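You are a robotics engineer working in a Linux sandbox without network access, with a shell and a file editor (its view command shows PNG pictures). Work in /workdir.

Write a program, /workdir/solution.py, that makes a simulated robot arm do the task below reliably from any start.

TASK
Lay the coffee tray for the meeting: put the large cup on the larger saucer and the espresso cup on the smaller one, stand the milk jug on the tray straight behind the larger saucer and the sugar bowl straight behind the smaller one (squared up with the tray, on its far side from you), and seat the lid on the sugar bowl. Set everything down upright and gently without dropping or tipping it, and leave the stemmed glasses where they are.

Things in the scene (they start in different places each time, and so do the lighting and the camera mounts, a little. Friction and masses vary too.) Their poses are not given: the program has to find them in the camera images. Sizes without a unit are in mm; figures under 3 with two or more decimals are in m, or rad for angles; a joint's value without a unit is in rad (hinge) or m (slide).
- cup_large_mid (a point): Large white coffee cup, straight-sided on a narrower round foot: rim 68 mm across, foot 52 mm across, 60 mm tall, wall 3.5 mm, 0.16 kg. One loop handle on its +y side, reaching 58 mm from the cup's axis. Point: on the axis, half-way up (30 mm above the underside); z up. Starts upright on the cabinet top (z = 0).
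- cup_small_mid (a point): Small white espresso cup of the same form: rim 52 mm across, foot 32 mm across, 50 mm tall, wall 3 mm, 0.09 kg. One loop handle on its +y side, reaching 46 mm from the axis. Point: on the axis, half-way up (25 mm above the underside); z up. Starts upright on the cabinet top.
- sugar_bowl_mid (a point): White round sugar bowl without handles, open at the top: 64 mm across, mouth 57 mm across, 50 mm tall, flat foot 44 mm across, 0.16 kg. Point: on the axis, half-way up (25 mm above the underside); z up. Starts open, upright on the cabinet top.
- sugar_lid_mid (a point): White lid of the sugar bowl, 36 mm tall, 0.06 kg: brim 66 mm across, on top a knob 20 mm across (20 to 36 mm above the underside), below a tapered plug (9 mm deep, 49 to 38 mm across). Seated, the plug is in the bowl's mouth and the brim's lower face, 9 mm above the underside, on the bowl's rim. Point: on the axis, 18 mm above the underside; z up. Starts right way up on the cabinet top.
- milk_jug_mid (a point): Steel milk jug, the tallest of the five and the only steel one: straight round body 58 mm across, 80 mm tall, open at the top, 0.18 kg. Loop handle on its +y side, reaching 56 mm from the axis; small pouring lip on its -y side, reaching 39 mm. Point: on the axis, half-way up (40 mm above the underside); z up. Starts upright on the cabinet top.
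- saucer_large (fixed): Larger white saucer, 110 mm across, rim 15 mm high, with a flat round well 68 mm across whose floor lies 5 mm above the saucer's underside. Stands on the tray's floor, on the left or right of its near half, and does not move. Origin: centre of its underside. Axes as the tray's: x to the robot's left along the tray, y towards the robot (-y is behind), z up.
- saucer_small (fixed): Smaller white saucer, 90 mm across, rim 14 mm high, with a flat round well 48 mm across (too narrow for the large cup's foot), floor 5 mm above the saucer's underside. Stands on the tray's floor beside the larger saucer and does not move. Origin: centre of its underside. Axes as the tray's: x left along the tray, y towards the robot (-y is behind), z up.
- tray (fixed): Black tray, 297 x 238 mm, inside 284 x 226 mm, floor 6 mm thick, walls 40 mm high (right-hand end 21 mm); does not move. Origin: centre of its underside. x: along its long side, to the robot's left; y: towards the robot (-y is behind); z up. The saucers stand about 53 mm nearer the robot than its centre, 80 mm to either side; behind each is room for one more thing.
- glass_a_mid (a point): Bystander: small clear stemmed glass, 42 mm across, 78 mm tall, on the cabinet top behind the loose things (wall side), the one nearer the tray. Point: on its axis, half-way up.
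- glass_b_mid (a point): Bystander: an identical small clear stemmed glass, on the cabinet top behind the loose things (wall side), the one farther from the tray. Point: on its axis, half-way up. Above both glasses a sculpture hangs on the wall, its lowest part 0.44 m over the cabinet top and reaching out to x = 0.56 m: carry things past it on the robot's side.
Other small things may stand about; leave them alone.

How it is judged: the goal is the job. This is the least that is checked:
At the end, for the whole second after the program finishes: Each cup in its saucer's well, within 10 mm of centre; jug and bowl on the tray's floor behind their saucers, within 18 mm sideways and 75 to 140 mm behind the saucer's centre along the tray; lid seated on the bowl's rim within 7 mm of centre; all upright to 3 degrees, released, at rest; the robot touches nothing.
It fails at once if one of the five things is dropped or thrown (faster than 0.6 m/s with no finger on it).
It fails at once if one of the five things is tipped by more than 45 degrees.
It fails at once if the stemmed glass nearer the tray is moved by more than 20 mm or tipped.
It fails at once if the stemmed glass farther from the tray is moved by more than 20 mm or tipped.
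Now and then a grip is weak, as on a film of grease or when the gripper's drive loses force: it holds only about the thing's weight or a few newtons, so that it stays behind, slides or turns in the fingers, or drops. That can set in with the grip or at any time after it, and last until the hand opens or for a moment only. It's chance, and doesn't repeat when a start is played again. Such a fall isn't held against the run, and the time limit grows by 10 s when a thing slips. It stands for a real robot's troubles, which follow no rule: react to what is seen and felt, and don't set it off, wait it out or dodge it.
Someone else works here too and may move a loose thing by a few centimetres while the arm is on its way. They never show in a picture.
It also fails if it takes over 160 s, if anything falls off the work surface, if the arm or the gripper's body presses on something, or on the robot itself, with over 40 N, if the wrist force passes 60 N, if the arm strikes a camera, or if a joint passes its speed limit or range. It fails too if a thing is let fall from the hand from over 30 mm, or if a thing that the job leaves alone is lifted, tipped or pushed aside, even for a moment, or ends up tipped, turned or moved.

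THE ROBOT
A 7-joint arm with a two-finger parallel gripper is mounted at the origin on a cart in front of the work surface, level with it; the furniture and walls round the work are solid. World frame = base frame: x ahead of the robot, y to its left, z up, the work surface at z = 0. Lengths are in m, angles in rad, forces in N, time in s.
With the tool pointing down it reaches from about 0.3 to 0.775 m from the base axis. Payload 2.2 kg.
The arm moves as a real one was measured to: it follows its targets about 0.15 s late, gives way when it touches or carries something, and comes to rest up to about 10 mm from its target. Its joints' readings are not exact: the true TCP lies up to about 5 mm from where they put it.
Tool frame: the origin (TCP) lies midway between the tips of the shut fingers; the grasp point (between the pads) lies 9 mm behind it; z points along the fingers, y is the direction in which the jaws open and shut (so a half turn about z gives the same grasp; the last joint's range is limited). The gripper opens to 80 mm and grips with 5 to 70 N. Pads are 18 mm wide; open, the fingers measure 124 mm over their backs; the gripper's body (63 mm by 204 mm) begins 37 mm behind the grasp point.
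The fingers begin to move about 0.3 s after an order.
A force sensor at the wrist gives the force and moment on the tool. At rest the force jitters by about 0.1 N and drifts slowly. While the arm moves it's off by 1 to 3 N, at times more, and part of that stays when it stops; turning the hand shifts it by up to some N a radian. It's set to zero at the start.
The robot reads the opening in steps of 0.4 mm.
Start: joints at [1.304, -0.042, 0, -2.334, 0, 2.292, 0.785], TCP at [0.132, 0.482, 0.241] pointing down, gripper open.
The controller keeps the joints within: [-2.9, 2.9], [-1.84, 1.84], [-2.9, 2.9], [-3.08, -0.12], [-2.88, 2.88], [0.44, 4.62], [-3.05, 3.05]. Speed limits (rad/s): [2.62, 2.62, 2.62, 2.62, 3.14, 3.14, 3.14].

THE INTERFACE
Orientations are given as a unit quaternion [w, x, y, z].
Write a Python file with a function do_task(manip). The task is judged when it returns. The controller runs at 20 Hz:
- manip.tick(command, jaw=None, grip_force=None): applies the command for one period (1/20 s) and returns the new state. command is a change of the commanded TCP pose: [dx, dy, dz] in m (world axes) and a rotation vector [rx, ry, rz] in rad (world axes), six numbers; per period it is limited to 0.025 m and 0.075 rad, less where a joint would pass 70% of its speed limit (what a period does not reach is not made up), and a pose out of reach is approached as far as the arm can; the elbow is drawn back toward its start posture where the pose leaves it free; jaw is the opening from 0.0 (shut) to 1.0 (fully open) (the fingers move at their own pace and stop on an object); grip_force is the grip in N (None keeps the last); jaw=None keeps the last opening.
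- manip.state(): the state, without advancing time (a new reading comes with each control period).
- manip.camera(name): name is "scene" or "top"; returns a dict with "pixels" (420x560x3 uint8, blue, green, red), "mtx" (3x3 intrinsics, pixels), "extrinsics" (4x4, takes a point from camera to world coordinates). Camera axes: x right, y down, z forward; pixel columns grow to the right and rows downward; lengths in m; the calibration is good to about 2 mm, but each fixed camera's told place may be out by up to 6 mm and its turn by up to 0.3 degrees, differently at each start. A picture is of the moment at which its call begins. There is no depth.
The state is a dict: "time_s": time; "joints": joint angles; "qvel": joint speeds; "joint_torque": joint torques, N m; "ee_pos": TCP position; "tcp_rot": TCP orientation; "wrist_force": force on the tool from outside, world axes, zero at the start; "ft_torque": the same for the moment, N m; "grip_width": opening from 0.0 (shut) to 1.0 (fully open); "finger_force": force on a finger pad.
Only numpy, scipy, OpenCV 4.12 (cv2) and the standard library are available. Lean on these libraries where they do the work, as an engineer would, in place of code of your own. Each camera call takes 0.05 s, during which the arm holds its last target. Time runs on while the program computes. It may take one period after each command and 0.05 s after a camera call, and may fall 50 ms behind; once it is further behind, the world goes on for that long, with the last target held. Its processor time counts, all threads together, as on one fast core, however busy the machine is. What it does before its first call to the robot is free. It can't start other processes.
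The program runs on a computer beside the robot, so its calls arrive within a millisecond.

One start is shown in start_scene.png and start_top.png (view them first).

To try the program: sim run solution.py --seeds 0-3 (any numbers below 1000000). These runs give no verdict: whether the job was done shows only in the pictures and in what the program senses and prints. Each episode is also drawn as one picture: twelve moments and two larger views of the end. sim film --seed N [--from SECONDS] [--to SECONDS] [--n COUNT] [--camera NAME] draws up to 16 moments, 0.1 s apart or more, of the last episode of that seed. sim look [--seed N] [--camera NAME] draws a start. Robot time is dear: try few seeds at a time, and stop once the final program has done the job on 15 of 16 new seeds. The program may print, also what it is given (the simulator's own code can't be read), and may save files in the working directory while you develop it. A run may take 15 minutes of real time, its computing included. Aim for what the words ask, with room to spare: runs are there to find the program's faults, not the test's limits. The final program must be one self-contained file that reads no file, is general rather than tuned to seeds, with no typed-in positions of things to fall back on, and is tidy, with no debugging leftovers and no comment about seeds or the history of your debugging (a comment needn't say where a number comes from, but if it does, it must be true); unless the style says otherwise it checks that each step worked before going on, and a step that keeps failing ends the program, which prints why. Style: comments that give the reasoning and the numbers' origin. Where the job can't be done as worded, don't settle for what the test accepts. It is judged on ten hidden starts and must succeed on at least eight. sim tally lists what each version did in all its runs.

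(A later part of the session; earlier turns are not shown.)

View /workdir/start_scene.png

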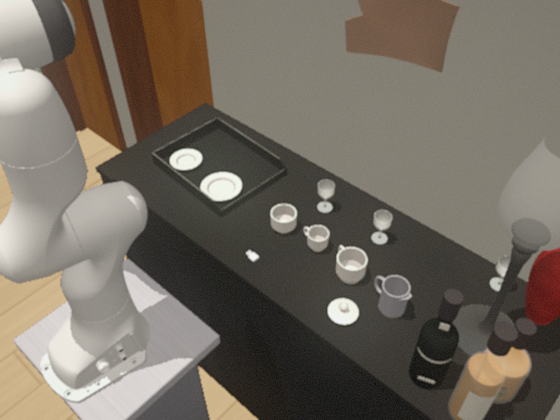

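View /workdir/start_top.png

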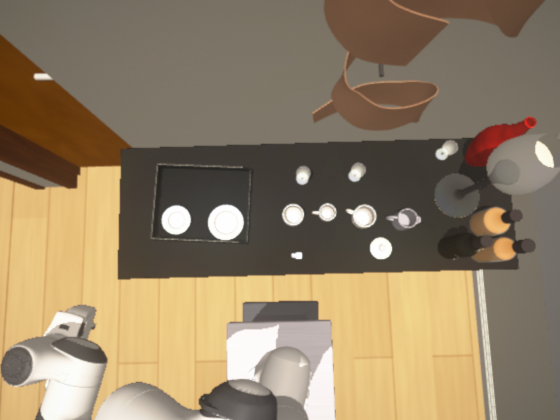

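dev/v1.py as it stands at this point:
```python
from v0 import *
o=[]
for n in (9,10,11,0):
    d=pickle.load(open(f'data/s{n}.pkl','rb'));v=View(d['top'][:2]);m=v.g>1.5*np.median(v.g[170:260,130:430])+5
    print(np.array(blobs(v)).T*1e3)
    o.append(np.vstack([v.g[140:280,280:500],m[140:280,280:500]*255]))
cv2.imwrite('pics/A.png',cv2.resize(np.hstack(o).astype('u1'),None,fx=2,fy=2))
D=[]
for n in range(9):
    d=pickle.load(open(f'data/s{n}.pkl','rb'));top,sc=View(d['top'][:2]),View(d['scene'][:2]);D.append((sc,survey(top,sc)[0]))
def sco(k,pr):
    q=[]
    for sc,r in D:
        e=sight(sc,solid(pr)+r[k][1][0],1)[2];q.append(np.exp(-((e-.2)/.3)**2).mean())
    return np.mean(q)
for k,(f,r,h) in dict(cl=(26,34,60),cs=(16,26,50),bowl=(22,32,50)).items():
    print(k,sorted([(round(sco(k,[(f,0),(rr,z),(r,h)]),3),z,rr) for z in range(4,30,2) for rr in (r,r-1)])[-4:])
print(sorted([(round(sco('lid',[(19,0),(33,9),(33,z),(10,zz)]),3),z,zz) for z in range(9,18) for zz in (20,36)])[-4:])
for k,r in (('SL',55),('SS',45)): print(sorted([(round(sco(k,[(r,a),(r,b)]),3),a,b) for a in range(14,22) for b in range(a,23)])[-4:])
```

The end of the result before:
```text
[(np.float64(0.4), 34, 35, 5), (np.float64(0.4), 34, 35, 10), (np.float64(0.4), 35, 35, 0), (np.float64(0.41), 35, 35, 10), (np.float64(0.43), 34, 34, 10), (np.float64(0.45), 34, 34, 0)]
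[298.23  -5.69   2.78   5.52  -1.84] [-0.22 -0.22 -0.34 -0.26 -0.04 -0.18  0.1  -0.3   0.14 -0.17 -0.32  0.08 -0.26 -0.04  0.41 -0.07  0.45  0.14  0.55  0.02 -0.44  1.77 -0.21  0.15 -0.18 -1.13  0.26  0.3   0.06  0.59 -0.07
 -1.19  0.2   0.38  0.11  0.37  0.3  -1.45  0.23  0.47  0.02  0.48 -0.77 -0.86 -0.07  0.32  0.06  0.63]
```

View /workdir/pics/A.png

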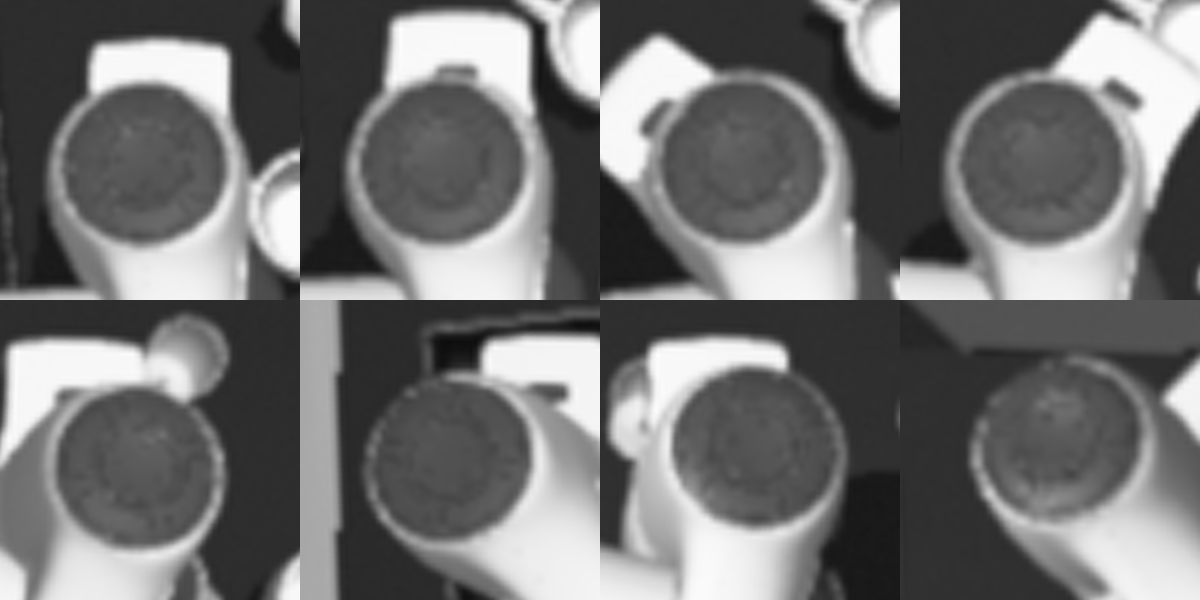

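```bash
cd /workdir; cat > solution.py <<'E'
"""Lay the coffee tray: cups on their saucers, jug and bowl behind them, lid on the bowl.

1. Survey.  Everything is round and of known size, so it is found by fitting its
   outline to the bright-on-dark edges in both cameras.
2. Calibrate.  The large cup leaves 6 mm beside each open finger, less than the errors
   of the cameras and the joints together.  These are estimated from the things seen in
   both cameras, a light touch on the tray's floor and pictures of the fingers.
3. Until a fresh look shows everything in place: take the next thing, carry it low and
   set it down by feel.  A step that fails is undone and tried again from a new look.

Lengths are in m, except where they are multiplied by MM.  The hand always points down;
its pose is (x, y, z, yaw) of the TCP, yaw being the direction in which the jaws open.
"""
from collections import namedtuple
from dataclasses import dataclass, field

import cv2
import numpy as np
from scipy import ndimage, optimize
from scipy.spatial.transform import Rotation

MM = 1e-3
DT = 0.05
UP = np.array([0.0, 0.0, 1.0])

# The room, measured in the camera pictures and rounded to the safe side.
CABINET_FRONT_X = 0.30
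WALL_X = 0.712
LAMP_Y = -0.49            # the lamp and the bottles stand to the right of this
CABINET_LEFT_Y = 0.49
# The wrist reaches about 0.31 above the TCP and 0.06 ahead of it.  The sculpture hangs
# at 0.44 and out to x = 0.56, above the glasses: here the TCP must stay low.
SCULPTURE_X, SCULPTURE_Y, SCULPTURE_Z = 0.49, 0.10, 0.12
TRAVEL_Z = 0.112          # empty hand: 26 mm above the jug on the tray, the tallest thing

# Tray and saucers, from the task's figures.
TRAY_FLOOR = 6 * MM
WELL_FLOOR = TRAY_FLOOR + 5 * MM
TRAY_HALF = np.array([145.25, 116.0]) * MM    # to the middle of the walls
SAUCERS_FORWARD = 53 * MM
BEHIND = 105 * MM         # leaves about 20 mm to the saucer and 30 mm to the back wall
LID_SEAT = (50 - 9) * MM  # bowl's height less the depth of the lid's plug

FULL_OPENING = 80 * MM
GRIP_FORCE = 30.0         # over 15 times the heaviest thing's weight
MAX_TRIES = 5             # per thing


class Failure(Exception):
    """The job cannot go on."""


class Retry(Exception):
    """This try failed; the hand is empty and clear of the thing."""


def direction(angle):
    """Horizontal unit vector(s)."""
    return np.stack([np.cos(angle), np.sin(angle), 0 * np.asarray(angle)], axis=-1)


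def hand_rotation(yaw):
    """Tool frame pointing down, its y axis (the jaws) along yaw."""
    return Rotation.from_euler("z", yaw) * Rotation.from_matrix([[0, 1, 0], [1, 0, 0], [0, 0, -1]])


def rings(profile):
    """Points on a solid of revolution given as (radius, height) pairs."""
    circle = direction(np.linspace(0, 2 * np.pi, 40, endpoint=False))
    return np.vstack([r * circle + z * UP for r, z in profile])


def box(low, high):
    return np.stack(np.meshgrid(*zip(low, high)), axis=-1).reshape(-1, 3)


# ------------------------------------------------------------------------- the things

@dataclass(eq=False)
class Thing:
    name: str
    profile: np.ndarray           # (radius, height) pairs of the outside
    handle: float = 0.0           # reach from the axis
    lip: float = 0.0
    weight: float = 0.0           # N
    grip_width: float = 0.0
    grip_heights: tuple = ()      # TCP above the underside, the deepest grip first
    pos: np.ndarray = None        # centre of the underside
    yaw: float = np.pi / 2        # direction of the handle
    lost: bool = False
    tries: int = 0
    body: np.ndarray = field(init=False)

    def __post_init__(self):
        self.body = rings(self.profile)
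        self.radius, self.height = self.profile.max(axis=0)

    def attachments(self):
        """Handle and lip as rows of upright discs: x, y, radius, top."""
        reaches = []
        if self.handle:
            reaches += [self.handle - 5 * MM, self.handle - 14 * MM]
        if self.lip:
            reaches += [5 * MM - self.lip]
        return [[*(self.pos + r * direction(self.yaw))[:2], 6 * MM, self.pos[2] + self.height]
                for r in reaches]

    def discs(self):
        return [[*self.pos[:2], self.radius, self.pos[2] + self.height]] + self.attachments()

    def attachment_solids(self):
        out, side = direction(self.yaw), direction(self.yaw + np.pi / 2)
        boxes = []
        if self.handle:
            boxes.append(box((self.radius, -4 * MM, 0.25 * self.height), (self.handle, 4 * MM, self.height)))
        if self.lip:
            boxes.append(box((-self.lip, -9 * MM, self.height - 12 * MM), (-self.radius, 9 * MM, self.height)))
        return [self.pos + b @ np.array([out, side, UP]) for b in boxes]


def make_things():
    """Sizes are the task's; the heights of the shoulders and the thickness of the brims
    were fitted to pictures.  The grips keep the pads on the straight wall, above the
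    centre of mass, so that a thing hangs upright; the lid is taken by its knob."""
    def thing(name, profile, handle=0, lip=0, kg=0.0, width=0, grips=()):
        return Thing(name, np.array(profile) * MM, handle * MM, lip * MM, 9.81 * kg,
                     width * MM, tuple(g * MM for g in grips))
    glass = [(20, 0), (21, 60), (21, 78)]
    return [
        thing("large cup", [(26, 0), (33, 16), (34, 60)], 58, 0, 0.16, 68, (32, 36, 40, 44)),
        thing("espresso cup", [(16, 0), (25, 16), (26, 50)], 46, 0, 0.09, 52, (25, 28, 31, 34, 37)),
        thing("jug", [(29, 0), (29, 80)], 56, 39, 0.18, 58, (46, 52, 58)),
        thing("bowl", [(22, 0), (32, 12), (32, 50)], 0, 0, 0.16, 64, (25, 28, 31, 34, 37)),
        thing("lid", [(19, 0), (33, 9), (33, 13), (10, 36)], 0, 0, 0.06, 20, (21,)),
        thing("large saucer", [(36, 0), (55, 11.5), (55, 15)]),
        thing("small saucer", [(26, 0), (45, 10.5), (45, 14)]),
        thing("first glass", glass),
        thing("second glass", glass),
    ]


# ----------------------------------------------------------------------------- vision

class View:
    """One picture and the camera that took it."""

    def __init__(self, shots):
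        self.mtx = np.asarray(shots[0]["mtx"])
        self.told = np.asarray(shots[0]["extrinsics"])
        self.gray = cv2.cvtColor(np.mean([s["pixels"] for s in shots], axis=0, dtype=np.float32),
                                 cv2.COLOR_BGR2GRAY)
        self.correct(np.zeros(6))

    def correct(self, error):
        """Use the told pose plus error (shift, rotation vector)."""
        self.origin = self.told[:3, 3] + error[:3]
        self.rot = cv2.Rodrigues(error[3:])[0] @ self.told[:3, :3]

    def project(self, points):
        p = (points - self.origin) @ self.rot @ self.mtx.T
        return p[..., :2] / p[..., 2:]

    def on_plane(self, pixel, z):
        ray = self.rot @ np.linalg.solve(self.mtx, [*pixel, 1.0])
        return self.origin + ray * (z - self.origin[2]) / ray[2]

    def pixels_per_metre(self, point):
        """2x2: how the picture of point shifts as it moves in x and y."""
        return (self.project(point + MM * np.eye(3)[:2]) - self.project(point)).T / MM

    def hull(self, points):
        return cv2.convexHull(self.project(points).astype(np.float32))[:, 0]

    def outline(self, points, n=64):
        """Evenly spaced pixels on the outline of a convex solid, and outward normals."""
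        hull = self.hull(points)
        hull = np.vstack([hull, hull[:1]])
        arc = np.r_[0, np.cumsum(np.linalg.norm(np.diff(hull, axis=0), axis=1))]
        at = np.linspace(0, arc[-1], n, endpoint=False)
        pixels = np.c_[np.interp(at, arc, hull[:, 0]), np.interp(at, arc, hull[:, 1])]
        return pixels, normals_of(np.roll(pixels, -1, axis=0) - np.roll(pixels, 1, axis=0))

    def without(self, solids):
        """The picture with these convex solids blanked out (NaN): nothing is read there."""
        image = self.gray.copy()
        for solid in solids:
            cv2.fillConvexPoly(image, np.round(self.hull(solid)).astype(np.int32), float("nan"))
        return image


def normals_of(tangents):
    return tangents[:, ::-1] * [1, -1] / np.linalg.norm(tangents, axis=1, keepdims=True)


def sample(image, pixels, how=cv2.INTER_LINEAR):
    return cv2.remap(image, pixels.astype(np.float32), None, how)


# Where edges are expected in one picture; shift maps a horizontal move to pixels.
Contour = namedtuple("Contour", "image pixels normals shift")
# move: horizontal move that fits best; seen: outline points not blanked out, of 64 per
# view; match: the share of those that lie on an edge.
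Fit = namedtuple("Fit", "move seen match")


def edge_offsets(image, pixels, normals):
    """Distance along each normal to the nearest bright-to-dark edge, to a fraction of a
    pixel; 3 where there is none and NaN where the picture is blanked out."""
    steps = np.arange(-3, 3.01, 0.25)
    level = sample(image, pixels[:, None] + steps[:, None] * normals[:, None], cv2.INTER_CUBIC)
    fall = level[:, :-4] - level[:, 4:]                      # over one pixel
    before, here, after = fall[:, :-2], fall[:, 1:-1], fall[:, 2:]
    peak = (here >= before) & (here > after) & (here > 0.1 * level[:, 5:-1] + 2)
    offset = steps[3:-3] + 0.125 * (before - after) / np.minimum(before - 2 * here + after, -1e-6)
    offset = np.where(peak, offset - 0.2, 3.0)               # bright shapes look 0.2 px larger
    nearest = offset[np.arange(len(pixels)), np.abs(offset).argmin(axis=1)]
    return np.where(np.isnan(level[:, 9:16]).any(axis=1), np.nan, nearest)


def fit_contours(contours, reach):
    """Slide contours horizontally by up to reach: grid search, then robust least squares."""
    ticks = np.arange(-reach, reach + 1e-6, 2.5 * MM)
    moves = np.stack(np.meshgrid(ticks, ticks), axis=-1).reshape(-1, 2)
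    score = -0.02 * np.linalg.norm(moves, axis=1) / MM       # of equals, the nearest
    for c in contours:
        pixels = c.pixels + (moves @ c.shift.T)[:, None]
        inner, outer = (sample(c.image, pixels + side * c.normals) for side in (-1.2, 1.2))
        # Relative contrast, clipped so that grey steel counts like white china.
        score += np.nansum(np.clip(4 * (inner - outer) / (inner + outer + 20), 0, 1) - 0.3, axis=1)
    move = moves[score.argmax()]
    slopes = np.vstack([c.normals @ c.shift for c in contours])
    for scale in (1.2, 0.7, 0.5):
        offsets = np.hstack([edge_offsets(c.image, c.pixels + c.shift @ move, c.normals) for c in contours])
        seen = ~np.isnan(offsets)
        offsets, rows = offsets[seen], slopes[seen]
        weighted = rows.T / (1 + (offsets / scale) ** 2) ** 2
        step = np.linalg.solve(weighted @ rows + 1e4 * np.eye(2), weighted @ offsets)
        move = move + step
    on_edge = np.exp(-((offsets - rows @ step) / 0.7) ** 2)
    return Fit(move, seen.sum(), on_edge.sum() / max(1, seen.sum()))


def fit_thing(thing, pos, views, images, reach):
    middle = pos + UP * thing.height / 2
    return fit_contours([Contour(image, *view.outline(thing.body + pos), view.pixels_per_metre(middle))
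                         for view, image in zip(views, images)], reach)


def bright_spots(top, image):
    """Bright patches on the dark cabinet top, as (position, radius)."""
    corners = box((CABINET_FRONT_X + 0.01, LAMP_Y + 0.01, 0), (WALL_X - 0.02, CABINET_LEFT_Y - 0.01, 0))
    area = cv2.fillConvexPoly(np.zeros(image.shape, np.uint8), top.hull(corners).astype(np.int32), 1) > 0
    bright = area & (image > 1.5 * np.nanmedian(image[area]) + 5)
    # Fill the shaded insides of vessels (under 400 px), but not the whole tray.
    dark, _ = ndimage.label(~bright)
    bright |= (np.bincount(dark.ravel()) < 400)[dark]
    depth = cv2.GaussianBlur(cv2.distanceTransform(bright.astype(np.uint8), cv2.DIST_L2, 5), (0, 0), 1)
    spots = []
    for row, col in np.argwhere((depth == cv2.dilate(depth, np.ones((13, 13)))) & (depth > 2)):
        pos = top.on_plane((col, row), 0.03)
        spots.append((pos * [1, 1, 0], (depth[row, col] + 1) / np.linalg.norm(top.pixels_per_metre(pos)[0])))
    return spots


def find_handle(thing, top, image):
    """Update the handle's direction if it shows as a bright spoke from above."""
    angles = np.radians(np.arange(0, 360, 2))
    radii = np.linspace(thing.radius + 9 * MM, thing.handle - 4 * MM, 5)
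    spokes = thing.pos + UP * (thing.height - 12 * MM) + radii[:, None] * direction(angles)[:, None]
    aside = 9 * MM * direction(angles + np.pi / 2)[:, None]
    middle, left, right = (sample(image, top.project(spokes + s * aside)) for s in (0, 1, -1))
    contrast = np.nan_to_num((middle - np.maximum(left, right)) / (middle + 20)).mean(axis=1)
    if contrast.max() > 0.12:
        thing.yaw = angles[ndimage.gaussian_filter1d(contrast, 1, mode="wrap").argmax()]


def fit_fingers(scene, pos, rot):
    """The pixel at which the TCP really shows, or None.  The fingers are shut and face the
    camera.  Their edges (along the jaws, towards the camera, above the TCP, in mm) were
    measured in such pictures."""
    edges = np.array([[(8.7, 0, 10), (8.7, 0, -2)],          # inner side of the white tip
                      [(10.7, 8.5, 0), (13.7, 8.5, 0)],      # its end
                      [(15.7, 0, -2), (15.7, 0, 6)],         # its outer side
                      [(35, 14, 46), (90, 14, 46)]]) * MM    # lower edge of the hand's body
    edges = np.vstack([edges, edges[:, ::-1] * [-1, 1, 1]])
    jaws, pads = rot.apply([0, 1, 0]), rot.apply([1, 0, 0])
    axes = np.array([jaws * np.sign(jaws @ scene.rot[:, 0]), pads * np.sign(pads @ (scene.origin - pos)),
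                     rot.apply([0, 0, -1])])
    ends = scene.project(pos + edges @ axes)
    pixels = np.vstack([np.linspace(a, b, 6) for a, b in ends])
    normals = np.repeat(normals_of(ends[:, 0] - ends[:, 1]), 6, axis=0)
    shift = scene.pixels_per_metre(pos)
    fit = fit_contours([Contour(scene.gray, pixels, normals, shift)], 20 * MM)
    return scene.project(pos) + shift @ fit.move if fit.match > 0.5 else None


class Tray:
    """Pose of the tray: the saucers give a first guess, the shine on its walls the rest."""

    def __init__(self, saucers, views):
        right, left = sorted((s.pos for s in saucers), key=lambda p: p[1])
        angle = np.arctan2(left[1] - right[1], left[0] - right[0]) - np.pi / 2
        guess = np.r_[((left + right) / 2 + SAUCERS_FORWARD * direction(angle))[:2], angle]
        units = np.array([3 * MM, 3 * MM, 0.02])

        def dullness(x):
            self.place(guess + x * units)
            total = 0.0
            for view in views:
                rim, inner, outer = (sample(view.gray, view.project(self.rim + s * self.outward)[None])
                                     for s in (0, -6 * MM, 6 * MM))
                total -= np.clip(rim - np.maximum(inner, outer), -5, 30).mean()
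            return total

        start = optimize.brute(dullness, [slice(-2, 3)] * 3, finish=None)
        best = optimize.minimize(dullness, start, method="Nelder-Mead", options=dict(
            xatol=0.05, fatol=0.05, initial_simplex=start + 0.5 * np.eye(4, 3)))
        self.place(guess + best.x * units)

    def place(self, pose):
        self.centre = np.r_[pose[:2], 0]
        self.back, self.left = direction(pose[2]), direction(pose[2] + np.pi / 2)
        along, across = TRAY_HALF[0] * self.left, TRAY_HALF[1] * self.back
        # Front, back and left walls are 40 mm high, the right one 21 mm.
        walls = [(-across, along, 40), (across, along, 40), (along, across, 40), (-along, across, 21)]
        steps = np.linspace(-1, 1, 28)[:, None]
        self.rim = np.vstack([self.centre + mid + steps * half + top * MM * UP for mid, half, top in walls])
        self.outward = np.repeat([-self.back, self.back, self.left, -self.left], len(steps), axis=0)

    def contains(self, pos):
        return np.all(np.abs(np.array([self.left, self.back]) @ (pos - self.centre)) < TRAY_HALF)

    def wall_solids(self):
        return [np.vstack([wall[[0, -1]], wall[[0, -1]] * [1, 1, 0]]) for wall in np.split(self.rim, 4)]


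# -------------------------------------------------------------------------------- arm

def link_frames(joints):
    """Frames of the seven links, from the Franka arm's published DH parameters."""
    table = [(0, 0.333, 0), (0, 0, -1), (0, 0.316, 1), (0.0825, 0, 1), (-0.0825, 0.384, -1),
             (0, 0, 1), (0.088, 0, 1)]                       # a, d, twist in quarter turns
    frame, frames = np.eye(4), []
    for (a, d, sa), angle in zip(table, joints):
        ca, c, s = 1 - abs(sa), np.cos(angle), np.sin(angle)
        frame = frame @ [[c, -s, 0, a], [s * ca, c * ca, -sa, -sa * d], [s * sa, c * sa, ca, ca * d], [0, 0, 0, 1]]
        frames.append(frame)
    return np.array(frames)


def timing(length, speed, accel):
    """Share of a move done after each period: smooth ramps about a steady speed."""
    ramp = max(0.25, min(speed / accel, np.sqrt(length / accel)))
    steady = np.ones(max(1, int(np.ceil(max(length / speed, ramp) / DT))))
    rate = np.convolve(steady, np.hanning(int(1.5 * ramp / DT) + 2)[1:-1])
    return np.cumsum(rate) / rate.sum()


class Arm:
    """Makes the true TCP follow a reference to 1 or 2 mm.

    Dry friction leaves each joint behind its target by a fixed angle, which changes sign
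    when the joint turns round and then throws the TCP sideways by up to 10 mm.  That angle
    (measured in slow moves) is fed forward, and an integrator removes what is left."""

    FRICTION_LAG = np.array([2, 8, 2, 6, 7, 24, 9]) * 1e-3

    def __init__(self, manip):
        self.manip = manip
        self.joint_error = np.zeros(7)
        self.lead = np.zeros(7)
        self.integral = np.zeros(6)
        self.read(manip.state())
        self.commanded = self.pos.copy(), self.rot
        self.refs = [self.pose()] * 4                        # the arm is three periods late

    def read(self, state):
        self.state = state
        self.frames = link_frames(state["joints"])
        axes, origins = self.frames[:, :3, 2], self.frames[:, :3, 3]
        self.jacobian = np.vstack([np.cross(axes, state["ee_pos"] - origins).T, axes.T])
        error = self.jacobian @ self.joint_error
        self.pos = state["ee_pos"] + error[:3]
        self.rot = Rotation.from_rotvec(error[3:]) * Rotation.from_quat(np.roll(state["tcp_rot"], -1))
        self.force = np.asarray(state["wrist_force"])
        self.width = state["grip_width"] * FULL_OPENING

    def pose(self):
        jaws = self.rot.apply([0, 1, 0])
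        return np.r_[self.pos, np.arctan2(jaws[1], jaws[0])]

    @property
    def ref(self):
        return self.refs[-1]

    def step(self, ref, opening=None):
        change = ref - self.ref
        turn = np.linalg.pinv(self.jacobian) @ np.r_[change[:3], 0, 0, change[3]]
        self.lead += (self.FRICTION_LAG * np.sign(turn) - self.lead) * (1 - np.exp(-np.abs(turn) / 0.0015))
        due = self.refs[0]
        error = np.r_[due[:3] - self.pos, (hand_rotation(due[3]) * self.rot.inv()).as_rotvec()]
        # At speed the error is mostly lag, which is not to be integrated.
        speed = np.linalg.norm((self.ref - due) * [1, 1, 1, 0.1]) / (3 * DT)
        self.integral += 0.15 * error / (1 + (speed / 0.06) ** 2)
        self.integral = np.clip(self.integral, -(limit := np.repeat([0.012, 0.06], 3)), limit)
        offset = self.jacobian @ (self.lead - self.joint_error) + self.integral
        pos, rot = self.commanded
        command = np.r_[ref[:3] + offset[:3] - pos,
                        (Rotation.from_rotvec(offset[3:]) * hand_rotation(ref[3]) * rot.inv()).as_rotvec()]
        # Stay inside the controller's limits per period, so that no part is dropped.
        command /= max(1, np.linalg.norm(command[:3]) / 0.024, np.linalg.norm(command[3:]) / 0.07)
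        self.commanded = pos + command[:3], Rotation.from_rotvec(command[3:]) * rot
        self.refs = self.refs[1:] + [ref]
        self.tick(command, opening)

    def tick(self, command=(0.0,) * 6, opening=None):
        """One period; by default the target is held, as is right while in contact."""
        jaw = None if opening is None else opening / FULL_OPENING
        self.read(self.manip.tick(command, jaw=jaw, grip_force=GRIP_FORCE))

    def follow(self, waypoints, speed, stop=None, opening=None):
        """Move through the waypoints; False if stop() cut the move short."""
        path = np.vstack([self.ref, waypoints])
        # A radian of yaw counts as 0.3 m, which keeps the turn under its limit per period.
        arc = np.r_[0, np.cumsum(np.linalg.norm(np.diff(path, axis=0) * [1, 1, 1, 0.3], axis=1))]
        for share in timing(arc[-1], speed, accel=2 * speed):
            self.step(np.array([np.interp(share * arc[-1], arc, column) for column in path.T]), opening)
            if stop and stop():
                return False
        return True

    def move_z(self, z, speed, stop=None):
        return self.follow(np.r_[self.ref[:2], z, self.ref[3]], speed, stop)

    def settle(self, tolerance=0.8 * MM, stop=None):
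        """Wait, 1.2 s at most, until the TCP rests on its reference."""
        good = 0
        for _ in range(24):
            self.step(self.ref)
            good = good + 1 if np.linalg.norm((self.pos - self.ref[:3]) * [1, 1, 0.5]) < tolerance else 0
            if good >= 3 or (stop and stop()):
                return

    def mean_force(self, periods=4):
        forces = []
        for _ in range(periods):
            self.tick()
            forces.append(self.force)
        return np.mean(forces, axis=0)

    def feel_down(self, expected_z, push):
        """Go down until the upward force has risen by push, and stays so at rest.
        Returns the TCP's height then, or None if it met nothing 5 mm past expected_z."""
        free = self.mean_force()[2]
        speed = 0.0
        while self.pos[2] > expected_z - 5 * MM and self.ref[2] > expected_z - 15 * MM:
            # Arrive at 12 mm/s: what the arm runs on then adds only 1 to 2 N.
            speed = min(speed + 0.008, np.clip(2.5 * (self.ref[2] - expected_z - 2 * MM), 0.012, 0.05))
            self.step(self.ref - [0, 0, speed * DT, 0])
            if self.force[2] - free > push:
                if self.mean_force(3)[2] - free > push:
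                    return self.pos[2]
                speed = 0.0
        return None

    def set_jaws(self, opening):
        """Work the fingers with the arm held still, and wait until they have stopped."""
        widths = []
        for n in range(40):
            self.tick(opening=opening)
            widths.append(self.width)
            if n >= 10 and np.ptp(widths[-3:]) < 0.5 * MM:   # they start 0.3 to 0.4 s late
                return

    def solids(self):
        """Convex solids that cover the robot, for blanking it out of pictures."""
        half = self.width / 2
        local = [box((-0.022, -0.104, -0.070), (0.022, 0.104, -0.045)),
                 box((-0.033, -0.104, -0.125), (0.033, 0.104, -0.065))]
        local += [np.vstack([box((-0.010, s * half, -0.015), (0.010, s * (half + 0.016), 0.001)),
                             box((-0.011, s * half, -0.046), (0.011, s * (half + 0.027), -0.035))])
                  for s in (-1, 1)]
        solids = [self.pos + self.rot.apply(points) for points in local]
        ball = rings([(np.cos(a), np.sin(a)) for a in np.radians([-90, -45, 0, 45, 90])])[::4]
        shoulder, elbow, wrist, flange = self.frames[[1, 3, 5, 6], :3, 3]
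        across, down = self.frames[5, :3, 2], self.frames[6, :3, 2]
        links = [(shoulder, elbow, 0.12), (elbow, wrist, 0.09), (elbow, wrist - 0.08 * across, 0.07),
                 (wrist + 0.02 * across, flange, 0.06), (flange - 0.05 * down, flange + 0.08 * down, 0.058)]
        return solids + [np.vstack([a + r * ball, b + r * ball]) for a, b, r in links]


# ------------------------------------------------------------------------ calibration

class Calibration:
    """Errors of both cameras' poses and of the joints' zeros that best explain what was
    seen and felt.  The priors are about half the bounds that the task gives; 1.5 mrad in
    each joint makes about 2 mm at the TCP."""

    PRIOR = np.r_[np.tile(np.repeat([3 * MM, np.radians(0.15)], 3), 2), np.full(7, 0.0015)]

    def __init__(self, views):
        self.views = views
        self.pairs = []       # (pixel from the top, pixel in the scene, height) of one point
        self.fingers = []     # (TCP as read, its Jacobian, pixel in the scene)
        self.touches = []     # (TCP as read, its Jacobian, true height)
        self.errors = np.zeros(len(self.PRIOR))

    def apply(self, views, errors=None):
        errors = self.errors if errors is None else errors
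        views[0].correct(errors[:6])
        views[1].correct(errors[6:12])

    def solve(self):
        top, scene = self.views

        def residuals(scaled):
            errors = scaled * self.PRIOR
            self.apply(self.views, errors)
            joints = errors[12:]
            return np.hstack(
                [scaled]
                + [(top.on_plane(a, z) - scene.on_plane(b, z))[:2] / MM for a, b, z in self.pairs]
                + [(scene.project(pos + jac @ joints) - pixel) / 0.25 for pos, jac, pixel in self.fingers]
                + [((pos + jac @ joints)[2] - z) / (0.3 * MM) for pos, jac, z in self.touches])

        self.errors = self.PRIOR * optimize.least_squares(
            residuals, self.errors / self.PRIOR, loss="soft_l1", f_scale=2.0, max_nfev=8).x
        self.apply(self.views)

    def point(self, pair):
        """Where a point seen by both cameras is."""
        return np.mean([view.on_plane(pixel, pair[2]) for view, pixel in zip(self.views, pair)], axis=0)


# --------------------------------------------------------------------------- planning
# Obstacles are upright discs (x, y, radius, top).  The hand and its load are level boxes
# with rounded corners in the hand's frame (u along the jaws, v across them), each given as
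# (centre u, centre v, half u, half v, rounding, underside above the TCP).

def hand_parts(opening):
    """Finger tips, finger roots and the body, which begins 9 + 37 mm above the TCP."""
    return [(0, 0, opening / 2 + 15 * MM, 10 * MM, 0, 0),
            (0, 0, opening / 2 + 26 * MM, 11 * MM, 0, 15 * MM),
            (0, 0, 92 * MM, 21.5 * MM, 10 * MM, 46 * MM)]


def load_parts(thing, pose):
    """The thing as it sits in a hand at pose: its body first, then handle and lip."""
    axes = direction(pose[3] + np.array([0, np.pi / 2]))[:, :2]
    underside = thing.pos[2] - pose[2]
    return [(*axes @ (disc[:2] - pose[:2]), 0, 0, disc[2], underside + (15 * MM if i else 0))
            for i, disc in enumerate(thing.discs())]


def gaps(poses, parts, discs):
    """Horizontal and vertical gaps, each indexed [pose, part, obstacle]."""
    cu, cv, hu, hv, rounding, underside = np.array(parts).T[:, None, :, None]
    x, y, z, yaw = poses.T[:, :, None, None]
    dx, dy = discs[:, 0] - x, discs[:, 1] - y
    u = np.abs(dx * np.cos(yaw) + dy * np.sin(yaw) - cu) - hu
    v = np.abs(dy * np.cos(yaw) - dx * np.sin(yaw) - cv) - hv
    return np.hypot(u.clip(0), v.clip(0)) - rounding - discs[:, 2], z + underside - discs[:, 3]


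def clearance(poses, parts, discs):
    """For each pose, the room left by the nearest obstacle, beside or below."""
    return np.maximum(*gaps(poses, parts, discs)).min(axis=(1, 2))


def crowding(room):
    """Cost of little room: none from 14 mm, 1 at 9 mm, 8 at contact."""
    return ((14 * MM - room).clip(0) / (5 * MM)) ** 2


YAWS = np.radians(np.arange(-80, 81, 5))


def all_yaws(pos):
    return np.c_[np.tile(pos, (len(YAWS), 1)), YAWS]


def plan_carry(start, goal, parts, discs):
    """Waypoints from above start to above goal.  Of a family of curves, take the one along
    which the load can hang lowest: should the grip fail, it then has least far to fall."""
    share = np.linspace(0, 1, 41)
    line = start + share[:, None] * (goal - start)
    aside = np.r_[goal[1] - start[1], start[0] - goal[0], 0, 0]
    aside /= max(np.linalg.norm(aside), 0.3)                 # short moves bend less
    bends = np.array([share * (1 - share) ** 3, share ** 3 * (1 - share)]) * 256 / 27   # peaks of 1
    # Only what stands near the line can matter: 0.1 of bend and 0.11 of hand.
    near = np.linalg.norm(line[:, None, :2] - discs[:, :2], axis=2).min(axis=0) - discs[:, 2] < 0.23
    best_cost, best = np.inf, None
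    for early in (0, -0.03, 0.03, -0.06, 0.06, -0.09, 0.09):
        for late in (0, -0.03, 0.03, -0.06, 0.06, -0.09, 0.09):
            path = line + ([early, late] @ bends)[:, None] * aside
            beside, above = gaps(path, parts, discs[near])
            # Pass 13 mm beside things or 12 mm above them.  Nothing can go over the walls
            # of the room, so those are only kept 6 mm away, as at the two ends.
            close = beside < np.where(discs[near, 3] > 1, 6 * MM, 13 * MM)
            floor = path[:, 2] + np.where(close, 12 * MM - above, -np.inf).max(axis=(1, 2))
            floor = np.maximum(floor, path[:, 2] + 14 * MM)
            # Be up 15 mm before an obstacle and climb at 1 in 1.5, for the arm cuts corners.
            arc = np.r_[0, np.cumsum(np.linalg.norm(np.diff(path[:, :2], axis=0), axis=1))]
            path[:, 2] = (floor - (np.abs(arc[:, None] - arc) - 15 * MM).clip(0) / 1.5).max(axis=1)
            x, y, z = path.T[:3]
            if (z.max() > 0.25 or x.min() < min(CABINET_FRONT_X + 0.06, start[0], goal[0]) - MM
                    or np.any((x > SCULPTURE_X) & (y < SCULPTURE_Y) & (z > SCULPTURE_Z))):
                continue
            cost = (arc[-1] + 0.01) * (np.mean(z - line[:, 2]) + 0.03)
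            if cost < best_cost:
                best_cost, best = cost, path
    return best


# ---------------------------------------------------------------------------- the job

class Job:
    def __init__(self, manip):
        self.manip = manip
        self.things = make_things()
        self.loose, self.saucers = self.things[:5], self.things[5:7]
        self.large_cup, self.espresso_cup, self.jug, self.bowl, self.lid = self.loose
        self.arm = Arm(manip)
        self.calibration = self.tray = None
        self.strangers = []   # discs of other things that stand about

    def say(self, text):
        print(f"{self.arm.state['time_s']:6.1f} s  {text}")

    # ---- seeing

    def pictures(self, frames=1):
        views = [View([self.manip.camera(name) for _ in range(frames)]) for name in ("top", "scene")]
        self.arm.read(self.manip.state())
        if self.calibration:
            self.calibration.apply(views)
        return views

    def survey(self):
        """Try every shape on every bright spot, and share the spots out by best match."""
        views = self.pictures(frames=2)
        spots = bright_spots(views[0], views[0].gray)
        match = np.zeros((len(self.things), len(spots)))
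        pairs = {}
        for i, thing in enumerate(self.things):
            base = TRAY_FLOOR if thing in self.saucers else 0.0
            for j, (spot, radius) in enumerate(spots):
                if not 0.4 < radius / thing.radius < 1.6:
                    continue
                pos, pixels = spot + base * UP, []
                # The cameras are not yet reconciled, so each gets a fit of its own.
                for view, reach in zip(views, (15 * MM, 20 * MM)):
                    fit = fit_thing(thing, pos, [view], [view.gray], reach)
                    pos = pos + np.r_[fit.move, 0]
                    pixels.append(view.project(pos + UP * thing.height / 2))
                    match[i, j] += fit.match / 2
                pairs[i, j] = (*pixels, base + thing.height / 2)
        found = dict(zip(*optimize.linear_sum_assignment(match, maximize=True)))
        for i, thing in enumerate(self.things):
            if i not in found or match[i, found[i]] < 0.45:
                raise Failure(f"cannot find the {thing.name}")
        self.calibration = Calibration(views)
        self.calibration.pairs = [pairs[item] for item in found.items()]
        self.recalibrate()
        # What is left over is kept clear of; its height is unknown, so as of a small cup.
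        self.strangers = [[*spot[:2], radius + 10 * MM, 50 * MM] for spot, radius in spots
                          if not self.tray.contains(spot) and all(
                              np.linalg.norm((spot - t.pos)[:2]) > max(t.radius + 15 * MM, t.handle)
                              for t in self.things)]

    def recalibrate(self):
        """Solve the calibration and read the survey's pictures again with it."""
        self.calibration.solve()
        self.arm.joint_error = self.calibration.errors[12:]
        for thing, pair in zip(self.things, self.calibration.pairs):
            thing.pos = self.calibration.point(pair) - UP * thing.height / 2
        top = self.calibration.views[0]
        for thing in self.loose:
            if thing.handle:
                find_handle(thing, top, top.without(t.body + t.pos for t in self.things if t is not thing))
        self.tray = Tray(self.saucers, self.calibration.views)

    def calibrate(self):
        """Touch the tray's floor and show the fingers to the scene camera, there and among
        the loose things: the errors differ by a few mm from one end to the other."""
        arm, scene = self.arm, self.calibration.views[1]

        def facing(pos):
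            return np.r_[pos, np.arctan2(*(pos - scene.origin)[1::-1]) - np.pi / 2]

        def show_fingers():
            pixel = fit_fingers(self.pictures()[1], arm.pos, arm.rot)
            if pixel is not None:
                self.calibration.fingers.append((arm.state["ee_pos"], arm.jacobian[:3], pixel))
            return pixel is not None

        # 20 mm behind the tray's centre the floor is free and the fingers are in view.
        spot = facing(self.tray.centre + 20 * MM * self.tray.back + TRAVEL_Z * UP)
        arm.follow(spot, 0.3, opening=0.0)
        arm.move_z(TRAY_FLOOR + 25 * MM, 0.12)
        arm.settle(2 * MM)
        seen = show_fingers()
        if arm.feel_down(TRAY_FLOOR - 2 * MM, push=1.5) is None or abs(arm.pos[2] - TRAY_FLOOR) > 8 * MM:
            raise Failure("did not feel the tray's floor where it should be")
        self.calibration.touches.append((arm.state["ee_pos"], arm.jacobian[:3], TRAY_FLOOR))
        seen |= show_fingers()
        arm.move_z(TRAVEL_Z, 0.15)

        # Near the far half of the loose things, where the background is darkest.
        far = np.mean(sorted((t.pos for t in self.loose), key=lambda p: p[1])[:3], axis=0)
        offsets = np.arange(-0.08, 0.081, 0.02)
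        spots = np.array([[far[0] + a, far[1] + b, TRAVEL_Z] for a in offsets[2:-2] for b in offsets[2:]])
        brightness = sample(cv2.blur(scene.gray, (31, 17)), scene.project(spots)[None])[0]
        for spot in spots[brightness.argsort()[:3]]:
            arm.follow(facing(spot), 0.3)
            arm.settle(2 * MM)
            if show_fingers():
                break
        else:
            seen = False
        if not seen:
            raise Failure("cannot see the fingers")
        self.recalibrate()

    def blanked(self, thing, views):
        """The pictures without whatever may hide the thing or lend it false edges."""
        solids = self.arm.solids() + self.tray.wall_solids()
        for other in self.things:
            # The lid and the bowl under it make one outline.
            stacked = {thing, other} == {self.lid, self.bowl} and self.lid.pos[2] > LID_SEAT / 2
            if other is not thing and not other.lost and not stacked:
                solids += [other.body + other.pos] + other.attachment_solids()
        return [view.without(solids) for view in views]

    def support(self, thing, pos):
        """Height of what the thing would stand on at pos."""
        if thing is self.lid and np.linalg.norm((pos - self.bowl.pos)[:2]) < 20 * MM:
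            return self.bowl.pos[2] + LID_SEAT
        if any(np.linalg.norm((pos - s.pos)[:2]) < s.radius for s in self.saucers):
            return WELL_FLOOR
        return TRAY_FLOOR if self.tray.contains(pos) else 0.0

    def locate(self, thing, views):
        """Update a thing's place.  Returns "seen", "hidden" or "gone"."""
        images = self.blanked(thing, views)
        fit = fit_thing(thing, thing.pos, views, images, 5 * MM)
        if fit.seen < 14:
            return "hidden"
        pos = thing.pos
        if fit.match < 0.5:
            pos = pos + np.r_[fit_thing(thing, pos, views, images, 60 * MM).move, 0]
            pos[2] = self.support(thing, pos)
            fit = fit_thing(thing, pos, views, images, 10 * MM)
            if fit.match < 0.5 or fit.seen < 14:
                return "gone"
        thing.pos = pos + np.r_[fit.move, 0]
        if thing.handle:
            find_handle(thing, views[0], images[0])
        return "seen"

    def look(self, things=None):
        """Bring the loose things' places up to date; returns what locate said of each."""
        views = self.pictures()
        results = {}
        for thing in things or self.loose:
            before = thing.pos
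            results[thing] = self.locate(thing, views)
            if results[thing] != "hidden":
                thing.lost = results[thing] == "gone"
            if (moved := np.linalg.norm(thing.pos - before)) > 5 * MM:
                self.say(f"the {thing.name} is {moved / MM:.0f} mm from where it was")
        return results

    # ---- deciding

    def goal(self, thing):
        if thing is self.lid:
            return self.bowl.pos + LID_SEAT * UP
        saucer = self.saucers[0 if thing in (self.large_cup, self.jug) else 1]
        if thing in (self.large_cup, self.espresso_cup):
            return np.r_[saucer.pos[:2], WELL_FLOOR]
        return saucer.pos + BEHIND * self.tray.back

    def miss(self, thing):
        return np.linalg.norm(thing.pos - self.goal(thing))

    def in_place(self, thing):
        """A cup's foot has 8 mm of play in its well and the lid's plug 4 mm in the bowl."""
        return not thing.lost and self.miss(thing) < (8 if thing in (self.jug, self.bowl) else 5.5) * MM

    def obstacles(self, but):
        big = 1000.0          # a disc this large is a flat wall
        discs = [[WALL_X + big, 0, big, 2.0], [0.5, LAMP_Y - big, big, 2.0]] + self.strangers
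        discs += [[x, y, 4 * MM, z] for x, y, z in self.tray.rim]
        for thing in self.things:
            if thing is not but:
                discs += thing.discs()
        return np.array(discs)

    def hiding(self, pos):
        """Cost of each yaw: along the scene camera's line of sight the hand hides its load."""
        sight = pos - self.calibration.views[1].origin
        return np.cos(YAWS - np.arctan2(sight[1], sight[0])) ** 2

    def opening(self, thing):
        return min(FULL_OPENING, thing.grip_width + 24 * MM)

    def plan_grip(self, thing):
        """The deepest grip, and its yaw, that leaves the hand room here and at the goal."""
        parts = hand_parts(self.opening(thing))
        discs = self.obstacles(but=thing)
        options = []
        for height in thing.grip_heights:
            poses = all_yaws(thing.pos + height * UP)
            room = clearance(poses, parts, np.array([*discs, *thing.attachments()]))
            room_at_goal = clearance(all_yaws(self.goal(thing) + height * UP), parts, discs).max()
            cost = (crowding(room) + crowding(room_at_goal) + 1.5 * self.hiding(thing.pos) + 0.3 * YAWS ** 2
                    + (height - thing.grip_heights[0]) / (10 * MM))
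            options.append((cost.min(), room[cost.argmin()], poses[cost.argmin()]))
        _, room, pose = min(options, key=lambda option: option[0])
        if room < 2 * MM:
            raise Retry("no room for the hand")
        return pose

    def plan_delivery(self, thing, grip):
        """The hand's pose that stands the thing on its goal, and the way there."""
        load = load_parts(thing, grip)
        discs = self.obstacles(but=thing)
        poses = all_yaws(self.goal(thing) - load[0][5] * UP)
        poses[:, :3] -= load[0][1] * direction(YAWS + np.pi / 2)   # it may sit off the pads' middle
        room = clearance(poses, hand_parts(self.opening(thing)) + load[1:], discs)
        cost = crowding(room) + self.hiding(self.goal(thing)) + 0.2 * (YAWS - grip[3]) ** 2
        for i in cost.argsort()[:3]:
            path = plan_carry(grip, poses[i], hand_parts(thing.grip_width) + load, discs)
            if room[i] > 2 * MM and path is not None:
                return poses[i], path
        raise Retry("no free way to its place")

    # ---- doing

    def bump_guard(self, limit):
        free = self.arm.force
        return lambda: np.linalg.norm(self.arm.force - free) > limit

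    def rise(self):
        """Slowly while the fingers are beside a thing: the friction turns round there."""
        self.arm.move_z(max(TRAVEL_Z, self.arm.ref[2]), 0.09)

    def travel(self, pos, yaw, opening=None):
        self.arm.follow(np.r_[pos[:2], TRAVEL_Z, yaw], 0.3, opening=opening)

    def stand_back(self, from_pos):
        """Move the hand to the other half of the cabinet, so that both cameras see from_pos."""
        side = -0.22 if from_pos[1] > self.tray.centre[1] - TRAY_HALF[0] - 0.06 else 0.27
        self.travel([0.42, side], -0.5)
        self.arm.settle(4 * MM)

    def check_unmoved(self, thing, planned):
        if self.look([thing])[thing] == "gone" or np.linalg.norm(thing.pos - planned) > 4 * MM:
            self.rise()
            raise Retry("it is no longer where it was")

    def pick(self, thing):
        """Close the fingers on the thing; returns the hand's pose."""
        arm = self.arm
        grip, planned = self.plan_grip(thing), thing.pos
        self.travel(grip, grip[3], self.opening(thing))
        arm.settle(3 * MM)
        # The tray is in full view now, and things may have been moved on the way here.
        self.look([t for t in self.loose if t is not thing])
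        self.check_unmoved(thing, planned)
        if thing is self.lid and not self.in_place(self.bowl):
            raise Retry("the bowl is not in its place")
        grip = self.plan_grip(thing)
        self.plan_delivery(thing, grip)
        arm.follow(grip + [0, 0, TRAVEL_Z - grip[2], 0], 0.3)
        arm.move_z(thing.pos[2] + thing.height + 10 * MM, 0.1)
        arm.settle()
        self.check_unmoved(thing, planned)
        if not arm.move_z(grip[2], 0.045, stop=self.bump_guard(4.0)):
            self.rise()
            raise Retry("the hand bumped into something")
        arm.settle(1.5 * MM)
        self.check_unmoved(thing, planned)
        thing.pos = planned
        arm.set_jaws(0.0)
        if abs(arm.width - thing.grip_width) > 4 * MM:
            width = arm.width
            self.let_go(thing)
            raise Retry(f"the fingers closed to {width / MM:.0f} mm")
        grip = arm.pose()
        # Closing has centred it between the jaws.
        jaws = direction(grip[3])
        thing.pos = thing.pos + jaws * (jaws @ (grip[:3] - thing.pos))
        return grip

    def let_go(self, thing):
        self.arm.set_jaws(self.opening(thing))
        self.rise()

    def deliver(self, thing, grip):
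        arm = self.arm
        place, path = self.plan_delivery(thing, grip)
        in_hand = Rotation.from_euler("z", -grip[3]).apply(thing.pos - grip[:3])
        handle, width = thing.yaw - grip[3], arm.width

        def carried():
            pose = arm.pose()
            thing.pos = pose[:3] + Rotation.from_euler("z", pose[3]).apply(in_hand)
            thing.yaw = pose[3] + handle

        def sight(label):
            views = self.pictures()[1:]
            carried()
            fit = fit_thing(thing, thing.pos, views, self.blanked(thing, views), 20 * MM)
            self.say(f"{label} {np.round(fit.move / MM, 1)} {fit.seen} {fit.match:.2f} w {arm.width / MM:.1f}")

        def dropped():
            return arm.width < width - 3 * MM

        sight("gripped")
        ok = arm.move_z(path[0, 2], 0.06, dropped)
        arm.settle(2 * MM)
        sight("lifted")
        ok = ok and arm.follow(path[1:], 0.18, dropped)
        arm.settle()
        sight("arrived")
        if dropped():
            thing.pos[2] = self.support(thing, thing.pos)
            self.rise()
            raise Retry("it slipped out")
        z = arm.feel_down(place[2], thing.weight + 1.0)
        self.say(f"touch {None if z is None else round((z - place[2]) / MM, 1)} xy {np.round((arm.pos - place[:3]) / MM, 1)} yaws {grip[3]:.2f} {place[3]:.2f} top {(path[:, 2].max() - grip[2]) / MM:.0f}")
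        carried()
        thing.pos[2] = self.support(thing, thing.pos)
        self.let_go(thing)

    def run(self):
        self.survey()
        self.calibrate()
        while True:
            todo = [t for t in self.loose if not self.in_place(t)]
            if not todo:
                self.stand_back(self.tray.centre)
                self.look()
                if all(map(self.in_place, self.loose)):
                    self.say("the tray is laid; seen off centre, in mm: "
                             + ", ".join(f"{t.name} {self.miss(t) / MM:.1f}" for t in self.loose))
                    return
                continue
            todo = [t for t in todo if not t.lost and (t is not self.lid or self.in_place(self.bowl))]
            if not todo:
                raise Failure("cannot find upright: " + ", ".join(t.name for t in self.loose if t.lost))
            # Nearest the tray first, which clears the way for the next; the lid last.
            thing = max(todo, key=lambda t: (t is not self.lid, t.pos[1]))
            thing.tries += 1
            if thing.tries > MAX_TRIES:
                raise Failure(f"the {thing.name} failed {MAX_TRIES} times")
            try:
                self.deliver(thing, self.pick(thing))
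                self.say(f"set down the {thing.name}")
                self.look([t for t in self.loose if not self.in_place(t)] or [thing])
            except Retry as why:
                self.say(f"{thing.name}: {why}")
                self.stand_back(thing.pos)
                self.look()


def do_task(manip):
    job = Job(manip)
    try:
        job.run()
    except Failure as why:
        job.say(f"giving up: {why}")
E
cat > dev/off.py <<'E'
import sys,pickle,time;sys.path.insert(0,'/workdir')
import numpy as np,cv2,solution as S
np.set_printoptions(precision=1,suppress=True,linewidth=200)
class M:
    def __init__(s,d): s.d=d;s.i=0
    def state(s): return s.d['state']
    def camera(s,n): s.i+=1;return s.d[n][s.i%4]
for n in range(12):
    j=S.Job(M(pickle.load(open(f'data/s{n}.pkl','rb'))));t=time.process_time();j.survey();t=time.process_time()-t
    sl,ss=j.saucers;T=j.tray;loc=lambda p:np.array([T.left,T.back])@(p-T.centre)*1e3
    top,sc=j.calibration.views
    print(n,round(t,2),T.centre*1e3,round(np.degrees(np.arctan2(T.back[1],T.back[0])),1),loc(sl.pos),loc(ss.pos),[round(np.degrees(t.yaw)) for t in j.loose[:3]],np.array(j.strangers)*1e3,'res',np.array([np.linalg.norm(top.on_plane(a,z)-sc.on_plane(b,z)) for a,b,z in j.calibration.pairs])*1e3)
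    b=[t.pos.copy() for t in j.loose];t=time.process_time();r=j.look();print('   look',round(time.process_time()-t,3),set(r.values()),np.array([np.linalg.norm(t.pos-p) for t,p in zip(j.loose,b)])*1e3)
    for th in sorted(j.loose,key=lambda t:(t is j.lid,-t.pos[1])):
        t=time.process_time()
        try:
            g=j.plan_grip(th);pl,path=j.plan_delivery(th,g)
            r1=S.clearance(g[None],S.hand_parts(j.opening(th)),np.array([*j.obstacles(th),*th.attachments()]));r2=S.clearance(pl[None],S.hand_parts(j.opening(th))+S.load_parts(th,g)[1:],j.obstacles(th))
            print('     ',th.name,g[:3]*1e3,round(np.degrees(g[3])),r1*1e3,'->',round(np.degrees(pl[3])),r2*1e3,'lift',(path[::4,2]-g[2])*1e3,round(time.process_time()-t,2))
            th.yaw+=pl[3]-g[3]
        except S.Retry as e: print('     ',th.name,e)
        th.pos=j.goal(th)
E
OMP_NUM_THREADS=1 python3 dev/off.py
```

```text
0 0.29 [511.5 278.8   0. ] 6.3 [-78.8 -49.5] [ 80.  -51.7] [66, 108, 74] [[344.8 -59.1  23.4  50. ]] res [0.8 1.1 0.9 0.6 1.7 0.8 0.5 0.6 0.7]
   look 0.025 {'seen'} [0.1 0.5 0.3 0.  0.3]
      large cup [472.7 -45.4  32. ] -40 [18.] -> -40 [5.] lift [14.6 15.7 16.8 17.9 23.  33.  33.  33.  33.  33.  33. ] 0.03
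      espresso cup [ 471.1 -162.1   28. ] -5 [12.5] -> -30 [6.] lift [14.3 16.  16.5 17.6 18.7 33.  55.  55.  55.  32.  32. ] 0.05
      jug [ 462.5 -272.6   46. ] -45 [12.] -> -45 [14.4] lift [14.2 14.8 15.4 16.  16.6 17.2 17.8 18.4 33.  33.  26.6] 0.04
      bowl [ 458.3 -381.5   31. ] -50 [14.2] -> -40 [12.] lift [14.  14.6 15.2 15.8 16.4 17.  55.  83.  83.  79.8 26.7] 0.03
      lid [ 358.7 -327.    21. ] -50 [68.7] -> -40 [12.] lift [14.  18.7 23.4 28.1 32.8 37.5 69.  83.  83.  80.8 68. ] 0.03
1 0.22 [522.6 228.3   0. ] -6.9 [-79.4 -55.1] [ 83.2 -55.1] [116, 60, 104] [[351.8 -62.8  24.   50. ]] res [0.7 0.6 1.4 0.1 1.4 0.7 0.8 0.5 0.2]
   look 0.021 {'seen'} [0.1 0.1 0.5 0.1 0.1]
      espresso cup [460.6 -42.1  28. ] -40 [14.5] -> -40 [6.] lift [14.3 15.4 31.  33.  33.  33.  33.  33.  33.  32.  32. ] 0.04
      large cup [ 476.  -164.8   32. ] -20 [13.6] -> -40 [5.] lift [14.3 15.4 16.5 17.6 18.7 19.8 32.3 33.  33.  33.  33. ] 0.03
      bowl [ 461.2 -274.1   31. ] -45 [16.6] -> -45 [12.] lift [14.  14.6 15.3 15.9 16.4 22.1 33.  32.9 21.  21.  20. ] 0.04
      jug [ 453.  -379.4   46. ] -15 [12.] -> -50 [15.4] lift [14.2 14.8 15.4 16.  16.6 17.2 17.8 18.4 33.  33.  23.4] 0.03
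      lid [ 361.8 -318.2   21. ] -50 [77.6] -> -40 [12.] lift [14.2 18.9 23.5 28.1 32.8 37.5 81.8 83.  83.  69.8 68. ] 0.03
2 0.2 [501.3 235.    0. ] -5.5 [-80.7 -53.9] [ 82.1 -53.8] [122, 82, 68] [[353.  -62.8  23.6  50. ]] res [0.6 0.8 1.9 0.4 1.8 0.7 0.4 0.7 0.7]
   look 0.021 {'seen'} [0.  0.2 0.6 0.1 0.2]
      espresso cup [473.3 -42.1  28. ] 10 [12.] -> -30 [6.] lift [16.  15.4 24.8 33.  33.  33.  33.  33.  33.  32.  32. ] 0.04
      jug [ 479.6 -157.7   46. ] -45 [12.] -> -50 [14.7] lift [14.2 14.8 15.4 16.  16.6 17.2 32.5 33.  33.  33.  27.3] 0.04
      large cup [ 469.3 -265.4   32. ] -15 [13.] -> -55 [5.] lift [14.3 15.4 16.5 17.6 18.7 19.8 20.9 28.8 33.  33.  33. ] 0.03
      bowl [ 464.4 -382.4   31. ] -50 [13.3] -> -45 [12.] lift [14.  14.6 15.2 15.8 16.4 17.  57.9 84.6 98.  68.4 23.5] 0.03
      lid [ 356.6 -290.    21. ] -45 [109.8] -> -40 [12.] lift [14.  19.1 24.  28.5 32.9 48.5 83.  83.  83.  70.7 68. ] 0.03
3 0.22 [489.4 225.8   0. ] 1.2 [-77.8 -50. ] [ 78.3 -52.2] [78, 60, 62] [[348.2 -68.3  23.9  50. ]] res [0.6 3.  1.1 1.6 1.3 0.9 0.9 0.7 0.5]
   look 0.022 {'seen'} [0.2 1.6 0.7 0.8 0.1]
      jug [470.9 -41.   46. ] -40 [12.] -> -50 [14.7] lift [14.3 14.9 15.7 29.4 33.  33.  33.  33.  33.  33.  26. ] 0.04
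      bowl [ 478.2 -157.1   31. ] -65 [16.8] -> -45 [12.] lift [14.  14.8 15.3 15.9 33.  33.  33.  33.  33.  32.  20. ] 0.03
      espresso cup [ 478.7 -278.7   28. ] -45 [14.] -> -35 [6.] lift [14.3 15.4 16.5 17.6 18.7 23.6 33.  33.  33.  33.  32. ] 0.04
      large cup [ 457.8 -386.1   32. ] -45 [13.6] -> -50 [5.] lift [14.3 15.4 16.5 17.6 18.7 19.8 20.9 22.  33.  33.  33. ] 0.03
      lid [ 355.6 -304.6   21. ] -45 [95.1] -> -40 [12.] lift [14.  19.1 24.  28.6 33.1 38.7 82.2 83.  83.  71.5 68. ] 0.03
4 0.2 [531.1 244.4   0. ] -5.7 [-76.6 -52.9] [ 81.8 -51.7] [124, 106, 84] [[342.2 -64.   23.3  50. ]] res [0.9 1.6 1.4 0.9 1.7 0.2 0.5 0.2 0.4]
   look 0.02 {'seen'} [0.1 0.8 0.3 0.1 0.3]
      large cup [468.7 -37.2  32. ] -10 [14.7] -> -35 [5.] lift [14.5 15.6 16.7 21.9 33.  33.  33.  33.  33.  33.  33. ] 0.03
      jug [ 477.6 -165.4   46. ] -35 [12.] -> -50 [14.2] lift [14.2 14.8 15.4 16.  16.6 17.2 25.9 33.  33.  33.  25.9] 0.04
      espresso cup [ 471.7 -272.5   28. ] -15 [10.4] -> -30 [6.] lift [15.9 16.  16.3 17.3 18.4 30.1 52.  55.  55.  53.2 37. ] 0.04
      bowl [ 449.4 -384.9   31. ] -45 [14.8] -> -50 [12.] lift [14.  14.6 15.2 15.8 16.4 17.  56.6 83.  83.  67.9 23. ] 0.03
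      lid [ 356.  -290.8   21. ] -45 [109.] -> -40 [12.] lift [14.3 18.9 23.6 28.2 32.8 37.5 81.9 83.  83.  73.  68. ] 0.02
Traceback (most recent call last):
  File "/workdir/dev/off.py", line 9, in <module>
    j=S.Job(M(pickle.load(open(f'data/s{n}.pkl','rb'))));t=time.process_time();j.survey();t=time.process_time()-t
                                                                               ~~~~~~~~^^
  File "/workdir/solution.py", line 661, in survey
    raise Failure(f"cannot find the {thing.name}")
solution.Failure: cannot find the jug
```

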